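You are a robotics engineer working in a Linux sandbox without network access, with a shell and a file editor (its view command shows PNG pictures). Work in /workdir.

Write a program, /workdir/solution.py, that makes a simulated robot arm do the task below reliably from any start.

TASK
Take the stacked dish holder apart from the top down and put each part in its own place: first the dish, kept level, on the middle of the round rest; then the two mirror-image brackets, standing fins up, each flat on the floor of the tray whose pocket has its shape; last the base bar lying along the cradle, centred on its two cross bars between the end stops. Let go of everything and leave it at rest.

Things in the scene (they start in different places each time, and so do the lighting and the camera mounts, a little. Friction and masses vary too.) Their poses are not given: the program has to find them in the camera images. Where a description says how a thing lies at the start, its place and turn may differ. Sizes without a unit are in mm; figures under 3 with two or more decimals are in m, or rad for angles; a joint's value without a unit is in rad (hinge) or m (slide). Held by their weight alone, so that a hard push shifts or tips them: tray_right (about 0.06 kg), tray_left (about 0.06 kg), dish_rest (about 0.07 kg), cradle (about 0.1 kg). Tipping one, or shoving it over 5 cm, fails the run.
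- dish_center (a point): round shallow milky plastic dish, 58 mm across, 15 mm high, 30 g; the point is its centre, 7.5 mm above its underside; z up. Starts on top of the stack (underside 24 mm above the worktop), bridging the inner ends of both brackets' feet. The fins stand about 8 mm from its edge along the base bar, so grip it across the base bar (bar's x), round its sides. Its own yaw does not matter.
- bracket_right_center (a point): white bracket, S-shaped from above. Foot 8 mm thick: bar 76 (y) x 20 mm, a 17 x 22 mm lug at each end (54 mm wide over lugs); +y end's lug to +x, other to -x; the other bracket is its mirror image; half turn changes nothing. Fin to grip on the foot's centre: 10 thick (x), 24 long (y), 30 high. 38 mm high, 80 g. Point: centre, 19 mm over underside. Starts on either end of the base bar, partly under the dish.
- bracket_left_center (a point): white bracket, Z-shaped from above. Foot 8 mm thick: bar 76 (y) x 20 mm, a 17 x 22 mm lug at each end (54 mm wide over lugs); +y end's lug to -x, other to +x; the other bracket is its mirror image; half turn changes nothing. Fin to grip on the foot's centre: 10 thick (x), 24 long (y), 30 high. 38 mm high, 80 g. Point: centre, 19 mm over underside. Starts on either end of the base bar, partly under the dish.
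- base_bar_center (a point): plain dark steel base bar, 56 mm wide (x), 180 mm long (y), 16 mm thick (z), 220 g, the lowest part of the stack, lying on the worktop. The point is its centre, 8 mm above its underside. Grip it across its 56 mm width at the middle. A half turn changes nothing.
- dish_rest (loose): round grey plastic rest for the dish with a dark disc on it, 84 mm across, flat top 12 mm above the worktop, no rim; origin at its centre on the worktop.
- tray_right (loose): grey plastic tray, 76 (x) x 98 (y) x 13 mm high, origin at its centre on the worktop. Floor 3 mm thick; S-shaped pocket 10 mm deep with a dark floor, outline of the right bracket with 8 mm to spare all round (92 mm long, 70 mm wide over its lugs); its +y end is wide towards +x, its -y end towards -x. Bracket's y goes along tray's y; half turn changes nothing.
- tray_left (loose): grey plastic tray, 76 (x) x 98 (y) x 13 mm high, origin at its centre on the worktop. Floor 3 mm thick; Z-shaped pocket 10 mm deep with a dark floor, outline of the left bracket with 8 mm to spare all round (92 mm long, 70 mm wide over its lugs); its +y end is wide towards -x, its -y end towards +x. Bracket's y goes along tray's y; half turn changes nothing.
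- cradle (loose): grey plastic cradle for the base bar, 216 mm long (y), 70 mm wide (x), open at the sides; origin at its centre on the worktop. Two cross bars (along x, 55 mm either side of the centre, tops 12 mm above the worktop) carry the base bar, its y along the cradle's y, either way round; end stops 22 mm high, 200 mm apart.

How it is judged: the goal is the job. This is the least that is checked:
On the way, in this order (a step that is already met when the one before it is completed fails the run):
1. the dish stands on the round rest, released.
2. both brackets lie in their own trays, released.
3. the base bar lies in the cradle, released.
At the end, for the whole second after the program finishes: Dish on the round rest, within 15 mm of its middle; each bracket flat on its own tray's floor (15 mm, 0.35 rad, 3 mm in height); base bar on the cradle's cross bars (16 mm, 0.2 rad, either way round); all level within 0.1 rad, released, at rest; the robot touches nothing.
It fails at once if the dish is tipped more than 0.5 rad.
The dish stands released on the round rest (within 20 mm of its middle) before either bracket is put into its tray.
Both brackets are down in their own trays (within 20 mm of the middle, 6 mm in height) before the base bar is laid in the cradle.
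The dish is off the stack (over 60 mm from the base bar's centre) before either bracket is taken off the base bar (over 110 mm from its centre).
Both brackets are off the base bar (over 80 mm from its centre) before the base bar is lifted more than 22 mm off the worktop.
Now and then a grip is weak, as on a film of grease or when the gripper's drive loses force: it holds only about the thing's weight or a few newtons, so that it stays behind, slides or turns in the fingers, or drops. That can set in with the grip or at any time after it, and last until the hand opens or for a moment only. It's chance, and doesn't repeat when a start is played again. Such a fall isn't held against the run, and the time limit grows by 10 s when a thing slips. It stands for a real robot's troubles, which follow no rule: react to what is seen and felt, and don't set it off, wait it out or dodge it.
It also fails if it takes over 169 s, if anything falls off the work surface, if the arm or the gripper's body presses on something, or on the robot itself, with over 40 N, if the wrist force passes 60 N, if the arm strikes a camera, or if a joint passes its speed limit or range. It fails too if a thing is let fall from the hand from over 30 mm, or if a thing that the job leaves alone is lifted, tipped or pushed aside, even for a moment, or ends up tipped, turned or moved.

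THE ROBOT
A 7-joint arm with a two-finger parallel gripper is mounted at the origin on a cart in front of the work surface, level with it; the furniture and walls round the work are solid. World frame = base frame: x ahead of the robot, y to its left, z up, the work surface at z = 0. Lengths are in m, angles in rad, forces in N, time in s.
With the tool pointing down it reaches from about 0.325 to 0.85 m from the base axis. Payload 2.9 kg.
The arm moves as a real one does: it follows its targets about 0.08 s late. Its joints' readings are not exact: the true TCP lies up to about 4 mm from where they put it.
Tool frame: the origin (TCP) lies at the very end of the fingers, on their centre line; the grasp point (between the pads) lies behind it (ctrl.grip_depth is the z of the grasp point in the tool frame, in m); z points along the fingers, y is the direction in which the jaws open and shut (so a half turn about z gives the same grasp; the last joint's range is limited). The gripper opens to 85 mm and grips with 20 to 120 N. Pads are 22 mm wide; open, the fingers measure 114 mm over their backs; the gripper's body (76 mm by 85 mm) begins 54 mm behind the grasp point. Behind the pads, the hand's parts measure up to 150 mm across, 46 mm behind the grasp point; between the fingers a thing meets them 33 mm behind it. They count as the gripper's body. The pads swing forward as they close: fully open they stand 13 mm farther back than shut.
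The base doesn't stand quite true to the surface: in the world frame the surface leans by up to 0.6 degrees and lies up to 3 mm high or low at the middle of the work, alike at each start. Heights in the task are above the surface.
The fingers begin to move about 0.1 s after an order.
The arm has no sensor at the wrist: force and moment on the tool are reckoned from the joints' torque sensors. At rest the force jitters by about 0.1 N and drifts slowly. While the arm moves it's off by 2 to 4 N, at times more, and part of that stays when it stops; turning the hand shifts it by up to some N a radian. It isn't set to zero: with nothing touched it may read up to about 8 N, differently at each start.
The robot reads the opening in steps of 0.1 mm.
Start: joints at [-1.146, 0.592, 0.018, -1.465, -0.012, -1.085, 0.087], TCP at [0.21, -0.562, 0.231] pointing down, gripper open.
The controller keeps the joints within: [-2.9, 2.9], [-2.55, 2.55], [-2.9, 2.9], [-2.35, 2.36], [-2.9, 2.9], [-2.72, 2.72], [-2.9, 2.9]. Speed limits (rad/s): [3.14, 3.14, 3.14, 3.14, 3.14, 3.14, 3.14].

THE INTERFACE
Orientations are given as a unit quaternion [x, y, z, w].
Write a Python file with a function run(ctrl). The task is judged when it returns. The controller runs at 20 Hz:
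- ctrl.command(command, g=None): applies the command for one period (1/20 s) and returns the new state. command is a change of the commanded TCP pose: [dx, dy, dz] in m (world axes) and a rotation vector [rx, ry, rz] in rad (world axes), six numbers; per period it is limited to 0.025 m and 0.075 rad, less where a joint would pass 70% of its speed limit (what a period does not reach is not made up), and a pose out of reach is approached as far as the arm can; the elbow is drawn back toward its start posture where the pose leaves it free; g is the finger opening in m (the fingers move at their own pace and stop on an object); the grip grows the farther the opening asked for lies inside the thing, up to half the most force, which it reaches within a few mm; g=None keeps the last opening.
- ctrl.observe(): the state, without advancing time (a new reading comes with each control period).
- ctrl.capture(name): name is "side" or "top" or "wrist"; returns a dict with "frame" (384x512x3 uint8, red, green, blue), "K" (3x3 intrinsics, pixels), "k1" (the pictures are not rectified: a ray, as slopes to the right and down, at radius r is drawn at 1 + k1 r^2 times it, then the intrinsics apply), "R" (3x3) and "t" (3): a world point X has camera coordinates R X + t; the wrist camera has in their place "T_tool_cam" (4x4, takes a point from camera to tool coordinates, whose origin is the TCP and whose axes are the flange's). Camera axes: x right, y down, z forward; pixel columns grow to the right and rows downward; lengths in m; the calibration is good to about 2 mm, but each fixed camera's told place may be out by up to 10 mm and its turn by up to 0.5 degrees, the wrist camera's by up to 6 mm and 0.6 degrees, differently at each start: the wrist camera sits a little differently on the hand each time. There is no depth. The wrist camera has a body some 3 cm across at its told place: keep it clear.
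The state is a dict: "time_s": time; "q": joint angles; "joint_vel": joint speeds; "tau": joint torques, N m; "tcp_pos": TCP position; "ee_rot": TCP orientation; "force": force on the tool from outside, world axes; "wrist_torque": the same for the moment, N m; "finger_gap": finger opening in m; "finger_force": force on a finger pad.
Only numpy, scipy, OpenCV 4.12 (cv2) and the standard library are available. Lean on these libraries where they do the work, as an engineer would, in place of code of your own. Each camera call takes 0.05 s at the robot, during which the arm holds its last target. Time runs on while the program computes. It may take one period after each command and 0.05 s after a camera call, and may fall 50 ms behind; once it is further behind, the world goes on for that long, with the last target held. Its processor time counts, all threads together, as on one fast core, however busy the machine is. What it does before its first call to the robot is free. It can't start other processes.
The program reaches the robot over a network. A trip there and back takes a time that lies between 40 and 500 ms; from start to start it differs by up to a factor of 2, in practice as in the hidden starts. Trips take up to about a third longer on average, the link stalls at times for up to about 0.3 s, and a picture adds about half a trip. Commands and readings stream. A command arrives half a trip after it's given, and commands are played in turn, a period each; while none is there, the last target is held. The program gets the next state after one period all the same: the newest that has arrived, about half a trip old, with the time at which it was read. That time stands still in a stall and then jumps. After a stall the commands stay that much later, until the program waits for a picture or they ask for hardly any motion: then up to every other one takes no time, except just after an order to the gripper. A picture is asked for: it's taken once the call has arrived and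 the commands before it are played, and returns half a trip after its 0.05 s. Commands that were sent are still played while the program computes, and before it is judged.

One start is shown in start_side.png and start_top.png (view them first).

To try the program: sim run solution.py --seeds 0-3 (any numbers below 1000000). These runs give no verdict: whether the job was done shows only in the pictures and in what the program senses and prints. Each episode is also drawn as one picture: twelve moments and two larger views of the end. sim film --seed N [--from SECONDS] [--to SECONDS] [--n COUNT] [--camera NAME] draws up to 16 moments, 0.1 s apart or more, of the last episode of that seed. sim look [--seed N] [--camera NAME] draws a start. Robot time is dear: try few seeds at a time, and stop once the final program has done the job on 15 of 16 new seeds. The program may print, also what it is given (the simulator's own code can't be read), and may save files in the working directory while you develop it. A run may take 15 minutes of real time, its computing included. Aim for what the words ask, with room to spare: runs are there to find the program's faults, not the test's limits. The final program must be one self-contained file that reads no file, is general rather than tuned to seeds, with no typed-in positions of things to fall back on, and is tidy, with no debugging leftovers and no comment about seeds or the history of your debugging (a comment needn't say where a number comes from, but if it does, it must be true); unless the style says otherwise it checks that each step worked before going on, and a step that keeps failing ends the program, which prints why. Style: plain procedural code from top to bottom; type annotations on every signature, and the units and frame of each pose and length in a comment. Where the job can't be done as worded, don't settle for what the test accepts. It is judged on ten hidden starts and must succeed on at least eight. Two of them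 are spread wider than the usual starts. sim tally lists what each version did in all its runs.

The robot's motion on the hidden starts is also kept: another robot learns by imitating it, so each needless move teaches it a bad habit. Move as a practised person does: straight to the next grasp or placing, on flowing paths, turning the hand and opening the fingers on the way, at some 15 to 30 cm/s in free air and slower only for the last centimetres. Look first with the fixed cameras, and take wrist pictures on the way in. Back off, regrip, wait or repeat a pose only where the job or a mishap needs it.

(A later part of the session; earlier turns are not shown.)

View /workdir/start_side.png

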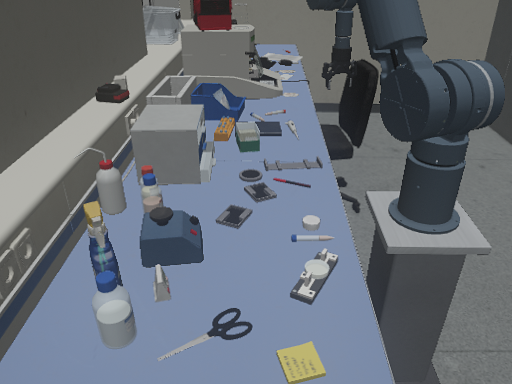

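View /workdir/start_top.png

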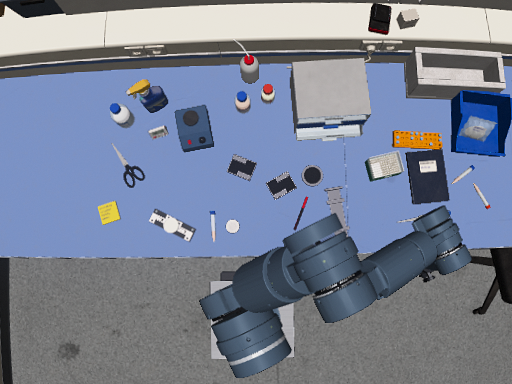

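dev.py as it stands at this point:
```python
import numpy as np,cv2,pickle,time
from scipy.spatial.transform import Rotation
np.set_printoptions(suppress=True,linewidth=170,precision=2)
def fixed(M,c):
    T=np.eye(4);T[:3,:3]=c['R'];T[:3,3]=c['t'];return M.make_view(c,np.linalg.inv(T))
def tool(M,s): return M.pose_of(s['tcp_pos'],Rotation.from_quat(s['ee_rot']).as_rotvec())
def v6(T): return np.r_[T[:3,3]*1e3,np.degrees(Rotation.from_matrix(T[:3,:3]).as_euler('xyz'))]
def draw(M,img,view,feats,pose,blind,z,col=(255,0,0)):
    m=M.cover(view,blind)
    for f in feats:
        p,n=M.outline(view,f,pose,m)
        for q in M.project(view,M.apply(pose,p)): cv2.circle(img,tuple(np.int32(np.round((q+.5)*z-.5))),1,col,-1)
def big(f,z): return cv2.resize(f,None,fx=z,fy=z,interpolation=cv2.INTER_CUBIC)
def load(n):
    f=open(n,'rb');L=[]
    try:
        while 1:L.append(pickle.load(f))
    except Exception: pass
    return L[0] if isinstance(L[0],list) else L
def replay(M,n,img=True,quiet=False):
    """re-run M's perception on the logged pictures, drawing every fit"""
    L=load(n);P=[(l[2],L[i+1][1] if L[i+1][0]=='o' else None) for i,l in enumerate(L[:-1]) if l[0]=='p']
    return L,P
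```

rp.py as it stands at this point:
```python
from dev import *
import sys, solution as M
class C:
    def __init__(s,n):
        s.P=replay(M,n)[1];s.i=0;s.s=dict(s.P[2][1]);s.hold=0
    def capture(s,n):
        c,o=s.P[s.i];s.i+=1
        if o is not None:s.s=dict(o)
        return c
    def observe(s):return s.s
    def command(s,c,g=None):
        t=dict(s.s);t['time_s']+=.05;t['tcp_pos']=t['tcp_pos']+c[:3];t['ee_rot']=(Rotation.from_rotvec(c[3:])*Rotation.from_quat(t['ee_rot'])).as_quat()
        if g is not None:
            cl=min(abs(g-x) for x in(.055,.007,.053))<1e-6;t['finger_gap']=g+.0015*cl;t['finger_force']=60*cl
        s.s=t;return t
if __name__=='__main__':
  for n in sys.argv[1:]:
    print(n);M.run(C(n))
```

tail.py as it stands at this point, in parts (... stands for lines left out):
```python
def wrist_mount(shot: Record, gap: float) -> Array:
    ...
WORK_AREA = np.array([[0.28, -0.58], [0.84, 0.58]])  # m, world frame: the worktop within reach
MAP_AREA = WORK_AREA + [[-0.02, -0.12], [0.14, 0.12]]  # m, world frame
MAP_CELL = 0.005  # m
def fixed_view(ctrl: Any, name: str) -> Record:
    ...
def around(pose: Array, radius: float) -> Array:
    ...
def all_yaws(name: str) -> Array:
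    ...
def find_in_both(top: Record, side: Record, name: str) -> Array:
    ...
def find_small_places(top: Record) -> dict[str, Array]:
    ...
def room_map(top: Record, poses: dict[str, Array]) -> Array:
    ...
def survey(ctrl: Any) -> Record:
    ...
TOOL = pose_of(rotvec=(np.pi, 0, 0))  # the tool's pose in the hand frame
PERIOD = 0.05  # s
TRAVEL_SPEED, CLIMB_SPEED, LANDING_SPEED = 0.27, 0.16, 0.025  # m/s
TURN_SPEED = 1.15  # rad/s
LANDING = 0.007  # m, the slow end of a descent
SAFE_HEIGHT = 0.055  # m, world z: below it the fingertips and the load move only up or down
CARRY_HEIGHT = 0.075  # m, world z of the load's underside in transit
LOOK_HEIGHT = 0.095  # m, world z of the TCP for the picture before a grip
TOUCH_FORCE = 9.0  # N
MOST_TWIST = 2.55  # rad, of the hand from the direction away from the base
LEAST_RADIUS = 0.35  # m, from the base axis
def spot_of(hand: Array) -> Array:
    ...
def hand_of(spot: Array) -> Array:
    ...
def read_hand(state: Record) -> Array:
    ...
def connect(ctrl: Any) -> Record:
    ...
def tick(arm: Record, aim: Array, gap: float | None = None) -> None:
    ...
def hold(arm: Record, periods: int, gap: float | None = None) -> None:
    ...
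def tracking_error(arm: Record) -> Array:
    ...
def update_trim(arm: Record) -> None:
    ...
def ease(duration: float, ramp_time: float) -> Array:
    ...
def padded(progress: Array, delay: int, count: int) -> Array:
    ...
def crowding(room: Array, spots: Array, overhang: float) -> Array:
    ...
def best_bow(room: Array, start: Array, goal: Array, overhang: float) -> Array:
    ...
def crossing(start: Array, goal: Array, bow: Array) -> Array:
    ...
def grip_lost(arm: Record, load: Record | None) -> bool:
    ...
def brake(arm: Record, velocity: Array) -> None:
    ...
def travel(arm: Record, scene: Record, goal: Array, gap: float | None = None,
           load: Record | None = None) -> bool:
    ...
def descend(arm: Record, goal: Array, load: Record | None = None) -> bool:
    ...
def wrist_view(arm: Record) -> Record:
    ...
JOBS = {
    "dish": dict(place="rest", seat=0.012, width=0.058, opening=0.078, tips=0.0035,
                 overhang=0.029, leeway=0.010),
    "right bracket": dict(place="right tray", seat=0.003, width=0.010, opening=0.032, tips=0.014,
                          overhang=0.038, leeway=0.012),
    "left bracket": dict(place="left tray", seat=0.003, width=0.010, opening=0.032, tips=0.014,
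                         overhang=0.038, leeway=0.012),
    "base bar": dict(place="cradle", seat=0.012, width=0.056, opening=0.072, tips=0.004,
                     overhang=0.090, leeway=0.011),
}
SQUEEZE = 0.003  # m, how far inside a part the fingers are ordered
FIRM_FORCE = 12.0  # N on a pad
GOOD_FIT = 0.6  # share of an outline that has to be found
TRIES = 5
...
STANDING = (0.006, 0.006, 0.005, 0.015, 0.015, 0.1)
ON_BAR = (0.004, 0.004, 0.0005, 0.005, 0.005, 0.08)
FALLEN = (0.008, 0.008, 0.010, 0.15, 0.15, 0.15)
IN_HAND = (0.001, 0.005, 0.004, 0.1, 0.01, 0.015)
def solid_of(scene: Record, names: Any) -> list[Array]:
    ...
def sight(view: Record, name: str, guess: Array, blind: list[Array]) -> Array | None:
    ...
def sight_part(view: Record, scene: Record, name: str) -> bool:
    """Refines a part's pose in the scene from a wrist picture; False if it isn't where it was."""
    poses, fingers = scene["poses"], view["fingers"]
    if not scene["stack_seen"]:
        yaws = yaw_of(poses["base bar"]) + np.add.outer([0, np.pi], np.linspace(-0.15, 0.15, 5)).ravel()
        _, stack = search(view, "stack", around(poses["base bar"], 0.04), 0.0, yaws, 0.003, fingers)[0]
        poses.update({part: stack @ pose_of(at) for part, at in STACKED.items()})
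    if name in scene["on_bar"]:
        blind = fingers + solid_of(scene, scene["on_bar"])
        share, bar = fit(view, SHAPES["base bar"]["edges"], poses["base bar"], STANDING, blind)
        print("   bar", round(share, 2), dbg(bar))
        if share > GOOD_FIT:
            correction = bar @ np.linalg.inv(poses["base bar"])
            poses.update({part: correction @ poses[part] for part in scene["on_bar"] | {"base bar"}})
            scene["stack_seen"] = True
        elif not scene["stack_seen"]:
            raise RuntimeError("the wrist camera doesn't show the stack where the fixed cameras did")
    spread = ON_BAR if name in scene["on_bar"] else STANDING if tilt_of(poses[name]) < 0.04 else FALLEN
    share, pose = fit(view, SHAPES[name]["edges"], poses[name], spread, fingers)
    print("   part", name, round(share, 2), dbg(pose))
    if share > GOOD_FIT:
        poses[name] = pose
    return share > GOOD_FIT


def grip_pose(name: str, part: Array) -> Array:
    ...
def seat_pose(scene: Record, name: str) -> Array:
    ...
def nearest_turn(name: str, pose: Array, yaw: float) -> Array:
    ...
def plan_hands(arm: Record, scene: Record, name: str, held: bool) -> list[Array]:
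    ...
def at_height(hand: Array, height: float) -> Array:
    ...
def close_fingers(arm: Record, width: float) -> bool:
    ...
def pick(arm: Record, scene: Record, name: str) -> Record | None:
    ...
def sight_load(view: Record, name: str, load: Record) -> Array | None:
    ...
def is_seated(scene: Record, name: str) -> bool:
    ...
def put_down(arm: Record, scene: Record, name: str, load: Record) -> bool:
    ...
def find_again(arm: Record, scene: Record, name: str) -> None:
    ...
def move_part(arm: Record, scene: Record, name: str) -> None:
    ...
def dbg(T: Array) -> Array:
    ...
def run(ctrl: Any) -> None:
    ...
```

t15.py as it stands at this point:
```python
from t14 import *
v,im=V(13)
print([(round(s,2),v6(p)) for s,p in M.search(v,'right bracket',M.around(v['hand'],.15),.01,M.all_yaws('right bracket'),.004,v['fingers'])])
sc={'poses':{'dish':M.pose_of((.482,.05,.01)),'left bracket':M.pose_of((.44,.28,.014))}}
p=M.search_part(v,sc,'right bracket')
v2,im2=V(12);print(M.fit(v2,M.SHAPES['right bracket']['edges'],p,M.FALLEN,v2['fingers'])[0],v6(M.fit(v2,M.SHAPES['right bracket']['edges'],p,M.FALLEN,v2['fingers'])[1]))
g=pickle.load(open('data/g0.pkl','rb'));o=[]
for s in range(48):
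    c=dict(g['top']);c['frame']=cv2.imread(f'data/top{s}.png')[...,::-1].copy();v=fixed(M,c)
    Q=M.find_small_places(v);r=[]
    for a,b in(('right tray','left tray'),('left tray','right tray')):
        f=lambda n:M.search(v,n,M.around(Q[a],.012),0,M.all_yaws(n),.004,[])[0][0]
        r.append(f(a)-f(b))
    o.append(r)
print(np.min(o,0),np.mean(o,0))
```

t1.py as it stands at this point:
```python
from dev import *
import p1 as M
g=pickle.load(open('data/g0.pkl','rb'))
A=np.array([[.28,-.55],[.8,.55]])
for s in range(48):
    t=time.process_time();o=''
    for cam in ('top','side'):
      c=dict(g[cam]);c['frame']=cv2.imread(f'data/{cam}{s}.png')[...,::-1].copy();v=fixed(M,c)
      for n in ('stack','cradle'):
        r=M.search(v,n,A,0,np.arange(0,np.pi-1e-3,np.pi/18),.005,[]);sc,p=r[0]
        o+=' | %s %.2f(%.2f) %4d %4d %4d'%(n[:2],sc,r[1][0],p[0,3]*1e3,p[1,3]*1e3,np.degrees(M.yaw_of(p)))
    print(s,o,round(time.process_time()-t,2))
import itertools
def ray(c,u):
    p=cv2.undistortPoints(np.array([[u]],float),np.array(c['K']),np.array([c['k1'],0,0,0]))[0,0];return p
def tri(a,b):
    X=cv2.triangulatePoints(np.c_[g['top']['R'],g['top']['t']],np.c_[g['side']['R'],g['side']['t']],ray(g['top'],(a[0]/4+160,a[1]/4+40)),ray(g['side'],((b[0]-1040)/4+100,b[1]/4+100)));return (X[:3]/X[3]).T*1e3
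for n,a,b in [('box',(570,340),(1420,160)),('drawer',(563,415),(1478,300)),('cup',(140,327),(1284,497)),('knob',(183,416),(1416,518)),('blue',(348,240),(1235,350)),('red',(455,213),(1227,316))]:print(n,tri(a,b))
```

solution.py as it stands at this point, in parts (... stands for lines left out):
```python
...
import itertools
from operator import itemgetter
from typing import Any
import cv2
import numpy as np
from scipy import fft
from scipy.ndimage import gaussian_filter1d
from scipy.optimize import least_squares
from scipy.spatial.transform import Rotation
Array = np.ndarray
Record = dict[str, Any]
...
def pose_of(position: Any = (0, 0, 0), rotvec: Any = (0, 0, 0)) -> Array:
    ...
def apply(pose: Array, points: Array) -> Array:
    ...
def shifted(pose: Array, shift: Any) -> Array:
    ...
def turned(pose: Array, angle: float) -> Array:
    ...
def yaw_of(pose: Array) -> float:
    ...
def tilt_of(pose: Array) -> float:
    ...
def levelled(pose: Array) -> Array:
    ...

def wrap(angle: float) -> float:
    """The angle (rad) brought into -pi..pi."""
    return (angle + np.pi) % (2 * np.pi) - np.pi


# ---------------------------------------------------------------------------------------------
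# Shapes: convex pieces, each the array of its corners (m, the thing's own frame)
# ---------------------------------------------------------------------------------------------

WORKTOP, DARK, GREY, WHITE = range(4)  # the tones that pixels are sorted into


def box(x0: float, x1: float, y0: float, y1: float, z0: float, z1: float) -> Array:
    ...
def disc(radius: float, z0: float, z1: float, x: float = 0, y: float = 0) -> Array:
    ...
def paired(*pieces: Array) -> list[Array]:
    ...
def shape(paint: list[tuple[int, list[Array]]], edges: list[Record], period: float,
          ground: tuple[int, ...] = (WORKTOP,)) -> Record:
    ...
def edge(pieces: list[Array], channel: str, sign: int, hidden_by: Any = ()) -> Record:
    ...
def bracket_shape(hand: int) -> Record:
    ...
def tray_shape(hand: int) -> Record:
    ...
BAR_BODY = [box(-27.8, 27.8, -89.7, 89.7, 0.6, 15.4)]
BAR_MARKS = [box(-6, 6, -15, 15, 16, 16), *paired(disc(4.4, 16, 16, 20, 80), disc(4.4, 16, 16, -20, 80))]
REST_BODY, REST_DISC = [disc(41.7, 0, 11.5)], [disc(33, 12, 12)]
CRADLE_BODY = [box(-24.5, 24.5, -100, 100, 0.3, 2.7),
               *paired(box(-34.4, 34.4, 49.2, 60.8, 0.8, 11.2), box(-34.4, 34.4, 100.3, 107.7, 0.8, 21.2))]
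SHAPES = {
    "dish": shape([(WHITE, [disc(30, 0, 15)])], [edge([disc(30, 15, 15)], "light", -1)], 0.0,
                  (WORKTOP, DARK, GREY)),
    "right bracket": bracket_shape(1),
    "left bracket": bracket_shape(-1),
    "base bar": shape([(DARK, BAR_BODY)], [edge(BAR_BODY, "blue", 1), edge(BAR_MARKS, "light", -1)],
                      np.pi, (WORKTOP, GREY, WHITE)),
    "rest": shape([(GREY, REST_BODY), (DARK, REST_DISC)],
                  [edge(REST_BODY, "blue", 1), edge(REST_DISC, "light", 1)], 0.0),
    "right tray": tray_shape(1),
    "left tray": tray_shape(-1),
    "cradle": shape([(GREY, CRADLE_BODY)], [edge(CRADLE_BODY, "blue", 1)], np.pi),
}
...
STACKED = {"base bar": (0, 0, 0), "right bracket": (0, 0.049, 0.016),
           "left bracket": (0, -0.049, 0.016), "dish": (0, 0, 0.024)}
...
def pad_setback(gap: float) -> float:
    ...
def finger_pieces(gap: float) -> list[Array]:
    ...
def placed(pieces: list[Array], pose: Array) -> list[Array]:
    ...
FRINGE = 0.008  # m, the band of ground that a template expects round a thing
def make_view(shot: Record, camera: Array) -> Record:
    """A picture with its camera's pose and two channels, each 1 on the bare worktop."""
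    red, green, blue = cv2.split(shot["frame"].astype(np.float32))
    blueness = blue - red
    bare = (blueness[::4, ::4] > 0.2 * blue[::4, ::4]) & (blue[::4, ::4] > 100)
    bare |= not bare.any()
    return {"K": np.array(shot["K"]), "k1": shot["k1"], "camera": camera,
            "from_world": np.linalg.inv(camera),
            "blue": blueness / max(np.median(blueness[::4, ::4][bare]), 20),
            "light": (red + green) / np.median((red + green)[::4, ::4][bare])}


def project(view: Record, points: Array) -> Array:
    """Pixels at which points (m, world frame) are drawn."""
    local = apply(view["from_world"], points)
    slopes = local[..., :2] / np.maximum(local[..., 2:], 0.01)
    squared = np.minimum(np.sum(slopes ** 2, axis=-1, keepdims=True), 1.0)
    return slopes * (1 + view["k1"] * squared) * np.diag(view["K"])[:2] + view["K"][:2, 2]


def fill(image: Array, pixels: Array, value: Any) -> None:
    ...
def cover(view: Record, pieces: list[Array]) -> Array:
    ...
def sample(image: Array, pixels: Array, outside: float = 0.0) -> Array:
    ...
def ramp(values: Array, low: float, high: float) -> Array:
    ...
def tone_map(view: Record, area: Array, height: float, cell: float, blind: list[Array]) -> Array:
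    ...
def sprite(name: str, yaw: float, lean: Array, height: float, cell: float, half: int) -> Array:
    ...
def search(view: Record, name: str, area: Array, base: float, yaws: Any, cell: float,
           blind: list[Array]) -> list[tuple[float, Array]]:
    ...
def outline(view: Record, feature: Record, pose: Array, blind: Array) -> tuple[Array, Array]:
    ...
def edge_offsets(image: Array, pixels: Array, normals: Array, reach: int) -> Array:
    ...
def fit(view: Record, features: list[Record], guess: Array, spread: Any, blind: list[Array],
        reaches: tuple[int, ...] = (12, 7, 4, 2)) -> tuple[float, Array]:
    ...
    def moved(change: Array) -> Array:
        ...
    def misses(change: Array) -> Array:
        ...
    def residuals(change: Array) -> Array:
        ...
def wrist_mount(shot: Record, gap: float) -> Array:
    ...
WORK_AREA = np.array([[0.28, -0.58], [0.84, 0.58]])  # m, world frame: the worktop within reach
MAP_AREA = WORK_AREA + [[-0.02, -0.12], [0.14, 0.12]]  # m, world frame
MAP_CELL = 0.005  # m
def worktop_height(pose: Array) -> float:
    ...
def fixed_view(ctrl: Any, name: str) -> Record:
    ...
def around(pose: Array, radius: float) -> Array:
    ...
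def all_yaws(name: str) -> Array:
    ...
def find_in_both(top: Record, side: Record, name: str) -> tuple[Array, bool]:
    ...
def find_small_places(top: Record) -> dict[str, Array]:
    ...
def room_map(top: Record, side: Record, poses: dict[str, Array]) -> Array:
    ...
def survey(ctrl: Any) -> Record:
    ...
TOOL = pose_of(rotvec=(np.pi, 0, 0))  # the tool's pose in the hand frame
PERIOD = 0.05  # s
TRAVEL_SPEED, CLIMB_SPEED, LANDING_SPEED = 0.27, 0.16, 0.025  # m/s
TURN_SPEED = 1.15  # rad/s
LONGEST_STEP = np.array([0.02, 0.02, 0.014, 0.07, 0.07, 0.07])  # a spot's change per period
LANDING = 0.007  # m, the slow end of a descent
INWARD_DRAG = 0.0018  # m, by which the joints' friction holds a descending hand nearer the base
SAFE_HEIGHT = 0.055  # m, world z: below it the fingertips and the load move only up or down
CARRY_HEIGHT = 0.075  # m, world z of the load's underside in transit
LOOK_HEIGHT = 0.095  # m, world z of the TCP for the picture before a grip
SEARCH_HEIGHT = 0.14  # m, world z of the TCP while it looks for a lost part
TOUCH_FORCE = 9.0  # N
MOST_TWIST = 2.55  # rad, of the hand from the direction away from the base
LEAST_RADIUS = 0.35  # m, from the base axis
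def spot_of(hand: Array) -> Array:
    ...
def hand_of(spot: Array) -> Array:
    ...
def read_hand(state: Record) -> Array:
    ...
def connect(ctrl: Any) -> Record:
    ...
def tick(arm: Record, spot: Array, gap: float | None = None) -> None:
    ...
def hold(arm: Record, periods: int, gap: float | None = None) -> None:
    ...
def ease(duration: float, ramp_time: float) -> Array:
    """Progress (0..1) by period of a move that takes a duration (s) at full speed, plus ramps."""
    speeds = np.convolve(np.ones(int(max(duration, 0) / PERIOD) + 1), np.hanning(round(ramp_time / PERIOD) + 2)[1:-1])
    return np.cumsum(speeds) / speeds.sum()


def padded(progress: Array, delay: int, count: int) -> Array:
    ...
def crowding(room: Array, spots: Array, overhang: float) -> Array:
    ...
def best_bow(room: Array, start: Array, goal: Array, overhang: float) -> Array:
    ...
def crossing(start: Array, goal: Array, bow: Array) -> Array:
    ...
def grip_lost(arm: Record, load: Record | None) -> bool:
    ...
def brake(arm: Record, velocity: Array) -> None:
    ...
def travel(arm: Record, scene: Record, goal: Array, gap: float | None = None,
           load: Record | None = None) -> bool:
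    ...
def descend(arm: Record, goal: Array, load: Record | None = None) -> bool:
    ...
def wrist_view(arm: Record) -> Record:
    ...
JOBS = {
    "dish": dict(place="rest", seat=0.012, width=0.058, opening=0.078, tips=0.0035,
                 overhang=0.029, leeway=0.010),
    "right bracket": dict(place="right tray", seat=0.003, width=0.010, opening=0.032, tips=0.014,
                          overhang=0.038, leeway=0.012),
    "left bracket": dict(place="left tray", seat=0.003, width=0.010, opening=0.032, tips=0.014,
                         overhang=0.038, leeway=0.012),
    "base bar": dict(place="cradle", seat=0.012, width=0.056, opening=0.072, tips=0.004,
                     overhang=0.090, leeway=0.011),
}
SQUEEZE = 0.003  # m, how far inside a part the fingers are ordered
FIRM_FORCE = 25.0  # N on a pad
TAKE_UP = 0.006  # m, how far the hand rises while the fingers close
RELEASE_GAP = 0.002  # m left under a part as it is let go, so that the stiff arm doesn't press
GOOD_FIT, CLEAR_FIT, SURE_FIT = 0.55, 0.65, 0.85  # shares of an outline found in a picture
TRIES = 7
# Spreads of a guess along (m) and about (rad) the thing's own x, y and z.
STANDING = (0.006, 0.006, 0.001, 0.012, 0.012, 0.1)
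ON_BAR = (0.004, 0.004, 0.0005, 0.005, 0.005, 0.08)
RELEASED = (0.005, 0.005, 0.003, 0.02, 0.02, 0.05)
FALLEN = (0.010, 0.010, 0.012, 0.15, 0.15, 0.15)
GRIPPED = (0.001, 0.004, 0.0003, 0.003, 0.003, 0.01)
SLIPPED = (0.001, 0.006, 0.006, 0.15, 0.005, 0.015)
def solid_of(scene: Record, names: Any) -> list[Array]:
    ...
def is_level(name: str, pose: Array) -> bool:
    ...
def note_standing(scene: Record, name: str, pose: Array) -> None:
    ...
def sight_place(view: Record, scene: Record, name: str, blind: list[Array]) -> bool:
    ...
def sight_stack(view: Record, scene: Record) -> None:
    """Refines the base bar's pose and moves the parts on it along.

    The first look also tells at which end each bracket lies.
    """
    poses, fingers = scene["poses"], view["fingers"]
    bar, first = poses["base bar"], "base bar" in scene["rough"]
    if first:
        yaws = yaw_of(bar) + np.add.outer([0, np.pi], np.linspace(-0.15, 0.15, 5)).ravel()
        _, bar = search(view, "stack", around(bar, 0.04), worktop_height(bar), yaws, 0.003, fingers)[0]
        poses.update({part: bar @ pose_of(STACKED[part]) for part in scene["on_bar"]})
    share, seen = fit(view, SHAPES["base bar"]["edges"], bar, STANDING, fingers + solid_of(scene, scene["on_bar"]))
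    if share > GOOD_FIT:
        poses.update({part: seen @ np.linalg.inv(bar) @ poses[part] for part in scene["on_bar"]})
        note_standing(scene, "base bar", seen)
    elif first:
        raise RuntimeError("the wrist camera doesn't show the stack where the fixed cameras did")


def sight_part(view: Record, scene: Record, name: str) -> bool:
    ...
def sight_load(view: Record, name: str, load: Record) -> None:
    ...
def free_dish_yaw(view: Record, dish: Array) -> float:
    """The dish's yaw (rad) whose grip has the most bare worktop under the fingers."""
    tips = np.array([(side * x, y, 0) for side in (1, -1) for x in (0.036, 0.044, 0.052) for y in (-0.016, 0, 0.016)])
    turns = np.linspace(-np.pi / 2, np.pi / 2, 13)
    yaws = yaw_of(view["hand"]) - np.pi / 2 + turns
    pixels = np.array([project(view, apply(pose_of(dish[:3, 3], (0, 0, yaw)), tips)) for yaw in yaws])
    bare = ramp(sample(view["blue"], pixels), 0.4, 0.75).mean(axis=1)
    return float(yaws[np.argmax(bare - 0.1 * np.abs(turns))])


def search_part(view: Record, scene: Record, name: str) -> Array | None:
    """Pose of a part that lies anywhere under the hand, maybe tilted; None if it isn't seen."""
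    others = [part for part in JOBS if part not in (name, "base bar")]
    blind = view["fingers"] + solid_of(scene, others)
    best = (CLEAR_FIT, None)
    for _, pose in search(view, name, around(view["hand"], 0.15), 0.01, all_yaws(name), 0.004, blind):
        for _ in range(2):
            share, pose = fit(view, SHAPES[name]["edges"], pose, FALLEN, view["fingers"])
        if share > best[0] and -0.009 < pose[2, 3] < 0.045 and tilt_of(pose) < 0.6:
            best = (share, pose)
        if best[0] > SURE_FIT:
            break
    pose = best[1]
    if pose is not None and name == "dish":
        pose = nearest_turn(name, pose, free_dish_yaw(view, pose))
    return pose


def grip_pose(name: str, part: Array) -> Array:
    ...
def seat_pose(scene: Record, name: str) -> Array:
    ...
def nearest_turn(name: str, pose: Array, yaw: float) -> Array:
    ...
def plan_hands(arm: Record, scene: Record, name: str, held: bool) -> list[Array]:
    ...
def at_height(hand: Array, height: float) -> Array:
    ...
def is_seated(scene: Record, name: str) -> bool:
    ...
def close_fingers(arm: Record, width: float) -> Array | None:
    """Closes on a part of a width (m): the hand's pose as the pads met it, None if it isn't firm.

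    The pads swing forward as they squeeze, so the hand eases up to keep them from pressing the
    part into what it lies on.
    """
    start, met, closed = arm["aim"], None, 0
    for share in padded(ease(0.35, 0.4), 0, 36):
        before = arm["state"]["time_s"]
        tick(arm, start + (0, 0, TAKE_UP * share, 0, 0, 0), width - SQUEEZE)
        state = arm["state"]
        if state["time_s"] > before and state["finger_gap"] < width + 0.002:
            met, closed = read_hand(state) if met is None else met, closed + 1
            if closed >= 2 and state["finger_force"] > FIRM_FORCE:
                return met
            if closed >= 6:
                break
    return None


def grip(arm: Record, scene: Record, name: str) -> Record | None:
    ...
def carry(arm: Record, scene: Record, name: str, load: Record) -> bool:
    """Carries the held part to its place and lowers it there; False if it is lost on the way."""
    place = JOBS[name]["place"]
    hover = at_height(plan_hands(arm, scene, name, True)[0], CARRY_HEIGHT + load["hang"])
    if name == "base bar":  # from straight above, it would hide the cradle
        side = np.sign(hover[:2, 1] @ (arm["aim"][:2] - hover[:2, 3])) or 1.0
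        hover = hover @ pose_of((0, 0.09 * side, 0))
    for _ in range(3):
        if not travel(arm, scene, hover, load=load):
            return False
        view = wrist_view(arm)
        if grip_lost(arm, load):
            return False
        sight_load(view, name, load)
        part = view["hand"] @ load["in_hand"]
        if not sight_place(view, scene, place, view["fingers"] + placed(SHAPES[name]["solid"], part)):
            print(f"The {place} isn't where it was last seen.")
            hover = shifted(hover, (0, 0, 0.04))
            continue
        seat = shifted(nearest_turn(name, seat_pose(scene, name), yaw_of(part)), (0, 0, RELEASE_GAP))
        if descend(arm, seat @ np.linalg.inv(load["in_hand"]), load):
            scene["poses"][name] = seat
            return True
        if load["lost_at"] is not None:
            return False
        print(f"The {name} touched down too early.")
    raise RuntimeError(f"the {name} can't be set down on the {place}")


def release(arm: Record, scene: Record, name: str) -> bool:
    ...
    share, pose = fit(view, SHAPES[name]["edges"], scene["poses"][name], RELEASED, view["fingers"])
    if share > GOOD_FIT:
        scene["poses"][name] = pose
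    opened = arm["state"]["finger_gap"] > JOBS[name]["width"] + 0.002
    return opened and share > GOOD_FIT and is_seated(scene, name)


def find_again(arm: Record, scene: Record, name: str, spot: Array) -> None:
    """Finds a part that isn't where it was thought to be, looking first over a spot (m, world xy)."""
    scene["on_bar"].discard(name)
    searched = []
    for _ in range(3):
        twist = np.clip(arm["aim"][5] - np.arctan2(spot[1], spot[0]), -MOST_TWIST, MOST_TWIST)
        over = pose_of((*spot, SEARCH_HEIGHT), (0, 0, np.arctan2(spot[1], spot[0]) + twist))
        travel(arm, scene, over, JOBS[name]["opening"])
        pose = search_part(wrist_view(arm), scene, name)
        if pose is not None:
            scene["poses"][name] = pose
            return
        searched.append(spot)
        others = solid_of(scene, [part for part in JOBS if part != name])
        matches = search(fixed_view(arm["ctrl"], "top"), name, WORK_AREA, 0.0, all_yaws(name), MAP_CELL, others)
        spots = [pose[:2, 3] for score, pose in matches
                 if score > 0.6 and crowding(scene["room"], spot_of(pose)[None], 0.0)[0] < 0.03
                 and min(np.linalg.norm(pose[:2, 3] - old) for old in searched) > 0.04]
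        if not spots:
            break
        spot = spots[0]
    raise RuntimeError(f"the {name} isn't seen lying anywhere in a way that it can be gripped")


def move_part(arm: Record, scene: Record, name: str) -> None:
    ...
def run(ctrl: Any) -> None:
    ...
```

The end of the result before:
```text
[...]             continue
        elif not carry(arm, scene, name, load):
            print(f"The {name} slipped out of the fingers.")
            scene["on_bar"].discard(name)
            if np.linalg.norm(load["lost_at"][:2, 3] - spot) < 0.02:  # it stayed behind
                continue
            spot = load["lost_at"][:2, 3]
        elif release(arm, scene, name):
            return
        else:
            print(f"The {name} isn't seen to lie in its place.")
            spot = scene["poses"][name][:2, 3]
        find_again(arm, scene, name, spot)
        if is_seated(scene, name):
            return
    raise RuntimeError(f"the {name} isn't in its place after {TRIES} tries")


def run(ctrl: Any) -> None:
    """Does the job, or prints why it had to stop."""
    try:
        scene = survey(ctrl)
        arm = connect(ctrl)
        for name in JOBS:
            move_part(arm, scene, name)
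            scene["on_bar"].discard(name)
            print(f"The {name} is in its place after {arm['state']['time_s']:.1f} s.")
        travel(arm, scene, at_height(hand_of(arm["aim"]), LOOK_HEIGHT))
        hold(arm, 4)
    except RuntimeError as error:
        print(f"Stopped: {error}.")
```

```bash
cd /workdir; python3 - <<'E'
exec(open('ed.py').read())
cut("    blueness = blue - red\n","def project",'''    blueness, light = blue - red, red + green
    some_blueness, some_light = blueness[::4, ::4], light[::4, ::4]
    bare = some_blueness >= 0.6 * np.percentile(some_blueness, 90)
    return {"K": np.array(shot["K"]), "k1": shot["k1"], "camera": camera, "from_world": np.linalg.inv(camera),
            "blue": blueness / max(np.median(some_blueness[bare]), 10),
            "light": light / np.median(some_light[bare])}


''')
rep('''def search_part(''','''def lookalike(scene: Record, name: str) -> list[Array]:
    """For a bracket, the pieces (m, world frame) of its mirror image; else none."""
    return solid_of(scene, BRACKETS - {name}) if name in BRACKETS else []


def search_part(''')
rep('''    others = [part for part in JOBS if part not in (name, "base bar")]
    blind = view["fingers"] + solid_of(scene, others)
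''','''    blind = view["fingers"] + lookalike(scene, name)
''')
rep('''        others = solid_of(scene, [part for part in JOBS if part != name])
        matches = search(fixed_view(arm["ctrl"], "top"), name, WORK_AREA, 0.0, all_yaws(name), MAP_CELL, others)
''','''        top = fixed_view(arm["ctrl"], "top")
        matches = search(top, name, WORK_AREA, 0.0, all_yaws(name), MAP_CELL, lookalike(scene, name))
''')
rep("SQUEEZE = 0.003",'BRACKETS = {"right bracket", "left bracket"}\nSQUEEZE = 0.003')
rep('''    speeds = np.convolve(np.ones(int(max(duration, 0) / PERIOD) + 1), np.hanning(round(ramp_time / PERIOD) + 2)[1:-1])
''','''    window = np.hanning(round(ramp_time / PERIOD) + 2)[1:-1]
    speeds = np.convolve(np.ones(int(max(duration, 0) / PERIOD) + 1), window)
''')
rep('''    share, seen = fit(view, SHAPES["base bar"]["edges"], bar, STANDING, fingers + solid_of(scene, scene["on_bar"]))
''','''    blind = fingers + solid_of(scene, scene["on_bar"])
    share, seen = fit(view, SHAPES["base bar"]["edges"], bar, STANDING, blind)
''')
rep('''    tips = np.array([(side * x, y, 0) for side in (1, -1) for x in (0.036, 0.044, 0.052) for y in (-0.016, 0, 0.016)])
''','''    tips = np.array([(side * x, y, 0) for side in (1, -1)  # m, dish's frame
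                     for x in (0.036, 0.044, 0.052) for y in (-0.016, 0, 0.016)])
''')
rep('''            met, closed = read_hand(state) if met is None else met, closed + 1
''','''            closed += 1
            if closed == 1:
                met = read_hand(state)
''')
rep('''    for _ in range(3):
        twist = np.clip(arm["aim"][5] - np.arctan2(spot[1], spot[0]), -MOST_TWIST, MOST_TWIST)
        over = pose_of((*spot, SEARCH_HEIGHT), (0, 0, np.arctan2(spot[1], spot[0]) + twist))
        travel(arm, scene, over, JOBS[name]["opening"])
''','''    for _ in range(3):
        bearing = np.arctan2(spot[1], spot[0])
        yaw = np.clip(arm["aim"][5], bearing - MOST_TWIST, bearing + MOST_TWIST)
        travel(arm, scene, pose_of((*spot, SEARCH_HEIGHT), (0, 0, yaw)), JOBS[name]["opening"])
''')
i=s.index("def find_again");j=s.index("def run(")
import re
b=re.sub(r"\bspots\b","points",re.sub(r"\bspot\b","point",s[i:j]));s=s[:i]+b+s[j:]
rep("# Shapes: convex pieces, each the array of its corners (m, the thing's own frame)","# Shapes: convex pieces, each the array of its corners (m, the thing's own frame). The outlines\n# are drawn a little inside the stated sizes where the edges are rounded.")
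rep('''    """A picture with its camera's pose and two channels, each 1 on the bare worktop."""''','''    """A picture with its camera's pose and two channels, each 1 on the bare, blue worktop."""''')
save()
E
cat > t16.py <<'E'
from dev import *
import solution as M, debug_version as O
g=pickle.load(open('data/g0.pkl','rb'));D=[];sc=[]
A=M.WORK_AREA
for s in range(48):
    V={}
    for cam in('top','side'):
        c=dict(g[cam]);c['frame']=cv2.imread(f'data/{cam}{s}.png')[...,::-1].copy();V[cam]=fixed(M,c),fixed(O,c)
    a,b=M.find_small_places(V['top'][0]),O.find_small_places(V['top'][1]);d=[np.abs(a[n]-b[n])[:2,3].max() for n in a]
    r=[]
    for cam in V:
        for n in('stack','cradle'):
            x,y=[K.search(v,n,A,0,M.all_yaws(n),.005,[]) for K,v in zip((M,O),V[cam])];d.append(np.abs(x[0][1]-y[0][1])[:2,3].max());r+=[x[0][0]]
    D.append(d);sc.append(r)
print(np.max(D,0)*1e3,np.min(sc,0),np.mean(sc,0))
E
python3 t16.py; python3 rp.py data/r00[1345678].pkl | grep -v "is in its place after [0-3]"; python3 t15.py | head -3; awk 'length>110{print FNR": "length}' solution.py; python3 -m pyflakes solution.py 2>&1 | head -3; sed -n 548,745p solution.py
```

```text
[ 0.  0.  0.  0.  0. 10.  5.] [0.54 0.56 0.5  0.77] [0.69 0.85 0.57 0.84]
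data/r001.pkl
data/r003.pkl
data/r004.pkl
The base bar is in its place after 42.1 s.
data/r005.pkl
The base bar is in its place after 44.1 s.
data/r006.pkl
The base bar is in its place after 40.9 s.
data/r007.pkl
The base bar is in its place after 45.8 s.
data/r008.pkl
The dish is in its place after 9.6 s.
18
[(0.74, array([595.46,  51.43,  10.  ,   0.  ,   0.  ,  20.  ])), (0.65, array([503.46,  43.43,  10.  ,   0.  ,   0.  , 130.  ])), (0.45, array([563.46, 183.43,  10.  ,   0.  ,   0.  ,  30.  ]))]
0.9432624113475178 [597.86  47.35   8.95 -11.33 -11.21  16.63]

def ease(duration: float, ramp_time: float) -> Array:
    """Progress (0..1) by period of a move that takes a duration (s) at full speed, plus ramps."""
    window = np.hanning(round(ramp_time / PERIOD) + 2)[1:-1]
    speeds = np.convolve(np.ones(int(max(duration, 0) / PERIOD) + 1), window)
    return np.cumsum(speeds) / speeds.sum()


def padded(progress: Array, delay: int, count: int) -> Array:
    """A progress curve started some periods late and held at its end for count periods in all."""
    return np.concatenate([np.zeros(delay), progress, np.ones(count)])[:count]


def crowding(room: Array, spots: Array, overhang: float) -> Array:
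    """How far (m) the hand, its camera and a load reach into bulky things at each of the spots.

    overhang (m) is how far the load sticks out along the hand's x.
    """
    along = np.array([0.0, 0.083, overhang, -overhang])  # m, hand frame x
    radii = np.array([0.07, 0.035, 0.04, 0.04])  # m
    heading = np.stack([np.cos(spots[:, 5]), np.sin(spots[:, 5])], axis=1)
    points = spots[:, None, :2] + along[:, None] * heading[:, None]
    return np.maximum(radii - sample(room, (points - MAP_AREA[0]) / MAP_CELL, 1.0), 0).sum(axis=1)


def best_bow(room: Array, start: Array, goal: Array, overhang: float) -> Array:
    """Sideways bulge (m, as a spot) that keeps a path off bulky things and the robot's base."""
    share = np.linspace(0, 1, 25)[:, None]
    run = goal[:2] - start[:2]
    best = (np.inf, np.zeros(6))
    for bulge in np.linspace(-0.3, 0.3, 25):
        bow = bulge * np.array([-run[1], run[0], 0, 0, 0, 0])
        spots = start + share * (goal - start) + 4 * share * (1 - share) * bow
        cramped = np.maximum(LEAST_RADIUS - np.linalg.norm(spots[:, :2], axis=1), 0)
        cost = np.sum(crowding(room, spots, overhang) + 4 * cramped) + 0.3 * bulge ** 2
        if cost < best[0]:
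            best = (cost, bow)
    return best[1]


def crossing(start: Array, goal: Array, bow: Array) -> Array:
    """Progress curve for the sideways and turning part of a move between two spots."""
    distance = np.linalg.norm(goal[:2] - start[:2]) + np.linalg.norm(bow)
    duration = max(distance / TRAVEL_SPEED, np.linalg.norm(goal[3:] - start[3:]) / TURN_SPEED)
    return ease(duration, min(0.35 + duration, 0.7))


def grip_lost(arm: Record, load: Record | None) -> bool:
    """Whether the fingers have closed on nothing; notes the hand pose at which that was felt."""
    if load is None or arm["state"]["finger_gap"] > load["empty_gap"]:
        return False
    load["lost_at"] = read_hand(arm["state"])
    return True


def brake(arm: Record, velocity: Array) -> None:
    """Comes smoothly to rest from a velocity (a spot's change per period)."""
    for share in np.linspace(1, 0, 8)[1:]:
        tick(arm, arm["aim"] + share * velocity)


def travel(arm: Record, scene: Record, goal: Array, gap: float | None = None,
           load: Record | None = None) -> bool:
    """Rises clear and sweeps over to a hand pose; False if the load is lost on the way.

    The fingers go to the opening gap (m) as soon as they are clear.
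    """
    start, goal = arm["aim"], spot_of(goal)
    hang, overhang = (load["hang"], load["overhang"]) if load else (0.0, 0.0)
    bow = best_bow(scene["room"], start, goal, overhang)
    across, rise = crossing(start, goal, bow), goal[2] - start[2]
    upward = ease(max(abs(rise) / CLIMB_SPEED, 0 if rise > 0 else (len(across) - 10) * PERIOD), 0.5)
    delay = int(np.sum(start[2] + rise * upward < min(SAFE_HEIGHT + hang, goal[2] - 0.005)))
    count = max(len(upward), delay + len(across))
    share = padded(across, delay, count)[:, None]
    spots = start + share * (goal - start) + 4 * share * (1 - share) * bow
    spots[:, 2] = start[2] + rise * padded(upward, 0, count)
    for index, spot in enumerate(spots):
        velocity = spot - arm["aim"]
        tick(arm, spot, gap if index >= delay else None)
        if grip_lost(arm, load):
            brake(arm, velocity)
            return False
    return True


def descend(arm: Record, goal: Array, load: Record | None = None) -> bool:
    """Lines up over a hand pose and goes down to it, slowly at the end; False if it fell short.

    It stops when it feels a touch or loses the load.
    """
    start, goal = arm["aim"], spot_of(goal)
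    goal[5] = start[5] + wrap(goal[5] - start[5])
    goal[:2] *= 1 + INWARD_DRAG / np.linalg.norm(goal[:2])
    across, drop = crossing(start, goal, np.zeros(6)), start[2] - goal[2]
    fast, slow = ease((drop - LANDING) / CLIMB_SPEED, 0.45), ease(LANDING / LANDING_SPEED, 0.25)
    count = len(fast) + len(slow) - 4
    fall = (drop - LANDING) * padded(fast, 0, count) + LANDING * padded(slow, len(fast) - 4, count)
    clear = int(np.sum(start[2] - fall > SAFE_HEIGHT + (load["hang"] if load else 0.0)))
    delay = max(len(across) - 2 - clear, 0)
    count += delay
    spots = start + padded(across, 0, count)[:, None] * (goal - start)
    spots[:, 2] = start[2] - np.append(np.zeros(delay), fall)
    forces = [arm["state"]["force"][2]]
    for spot in spots:
        tick(arm, spot)
        if grip_lost(arm, load):
            return False
        height = arm["state"]["tcp_pos"][2]
        forces.append(arm["state"]["force"][2])
        if forces[-1] - np.median(forces) > TOUCH_FORCE:
            eased = np.concatenate([spot[:2], [height + 0.001], spot[3:]])
            while arm["aim"][2] < eased[2] - 1e-6:
                tick(arm, eased)
            return bool(height - goal[2] < 0.003)
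    return True


def wrist_view(arm: Record) -> Record:
    """A wrist picture from a standstill, with the hand's pose and the fingers' hulls (world)."""
    hold(arm, 3)
    shot = arm["ctrl"].capture("wrist")
    arm["state"] = arm["ctrl"].observe()
    hand = read_hand(arm["state"])
    spot = spot_of(hand)
    if np.any(np.abs(spot - arm["aim"]) > (0.012, 0.012, 0.012, 0.04, 0.04, 0.04)):
        arm["aim"] = spot  # a joint's limit cut a move short
    view = make_view(shot, hand @ TOOL @ arm["mount"])
    view.update(hand=hand, fingers=placed(finger_pieces(arm["state"]["finger_gap"]), hand @ TOOL))
    return view


# ---------------------------------------------------------------------------------------------
# The job
# ---------------------------------------------------------------------------------------------

# For each part, in order (m): where it goes, the height of its seat there, the width gripped,
# the opening to approach with, the fingertips' height over its underside, half its length, and
# how far from the middle of its place it may end up.
JOBS = {
    "dish": dict(place="rest", seat=0.012, width=0.058, opening=0.078, tips=0.0035,
                 overhang=0.029, leeway=0.010),
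    "right bracket": dict(place="right tray", seat=0.003, width=0.010, opening=0.032, tips=0.014,
                          overhang=0.038, leeway=0.012),
    "left bracket": dict(place="left tray", seat=0.003, width=0.010, opening=0.032, tips=0.014,
                         overhang=0.038, leeway=0.012),
    "base bar": dict(place="cradle", seat=0.012, width=0.056, opening=0.072, tips=0.004,
                     overhang=0.090, leeway=0.011),
}
BRACKETS = {"right bracket", "left bracket"}
SQUEEZE = 0.003  # m, how far inside a part the fingers are ordered
FIRM_FORCE = 25.0  # N on a pad
TAKE_UP = 0.006  # m, how far the hand rises while the fingers close
RELEASE_GAP = 0.002  # m left under a part as it is let go, so that the stiff arm doesn't press
GOOD_FIT, CLEAR_FIT, SURE_FIT = 0.55, 0.65, 0.85  # shares of an outline found in a picture
TRIES = 7
# Spreads of a guess along (m) and about (rad) the thing's own x, y and z.
STANDING = (0.006, 0.006, 0.001, 0.012, 0.012, 0.1)
ON_BAR = (0.004, 0.004, 0.0005, 0.005, 0.005, 0.08)
RELEASED = (0.005, 0.005, 0.003, 0.02, 0.02, 0.05)
FALLEN = (0.010, 0.010, 0.012, 0.15, 0.15, 0.15)
GRIPPED = (0.001, 0.004, 0.0003, 0.003, 0.003, 0.01)
SLIPPED = (0.001, 0.006, 0.006, 0.15, 0.005, 0.015)


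def solid_of(scene: Record, names: Any) -> list[Array]:
    """The pieces (m, world frame) of some things, where they were last seen."""
    return [piece for name in names for piece in placed(SHAPES[name]["solid"], scene["poses"][name])]


def is_level(name: str, pose: Array) -> bool:
    """Whether a part's tilt in a pose's parent frame is too small to be told from none."""
    return tilt_of(pose) * JOBS[name]["overhang"] < 0.004


def note_standing(scene: Record, name: str, pose: Array) -> None:
    """Notes the wrist camera's pose of a thing on the worktop.

    The first time, the things that the same fixed camera placed are moved by its error too.
    """
    poses, rough = scene["poses"], scene["rough"]
    if name in rough:
        source, error = rough.pop(name), (pose - poses[name])[:3, 3] * (1, 1, 0)
        poses.update({other: shifted(poses[other], error) for other in rough if rough[other] == source})
    poses[name] = pose


def sight_place(view: Record, scene: Record, name: str, blind: list[Array]) -> bool:
    """Refines the pose of the rest, a tray or the cradle; False if it isn't seen."""
    guess = scene["poses"][name]
    yaws = yaw_of(guess) + (np.linspace(-0.15, 0.15, 5) if SHAPES[name]["period"] else np.zeros(1))
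    _, guess = search(view, name, around(guess, 0.032), worktop_height(guess), yaws, 0.003, blind)[0]
    share, pose = fit(view, SHAPES[name]["edges"], guess, STANDING, blind)
    if share > GOOD_FIT:
        note_standing(scene, name, pose)
    return share > GOOD_FIT
```

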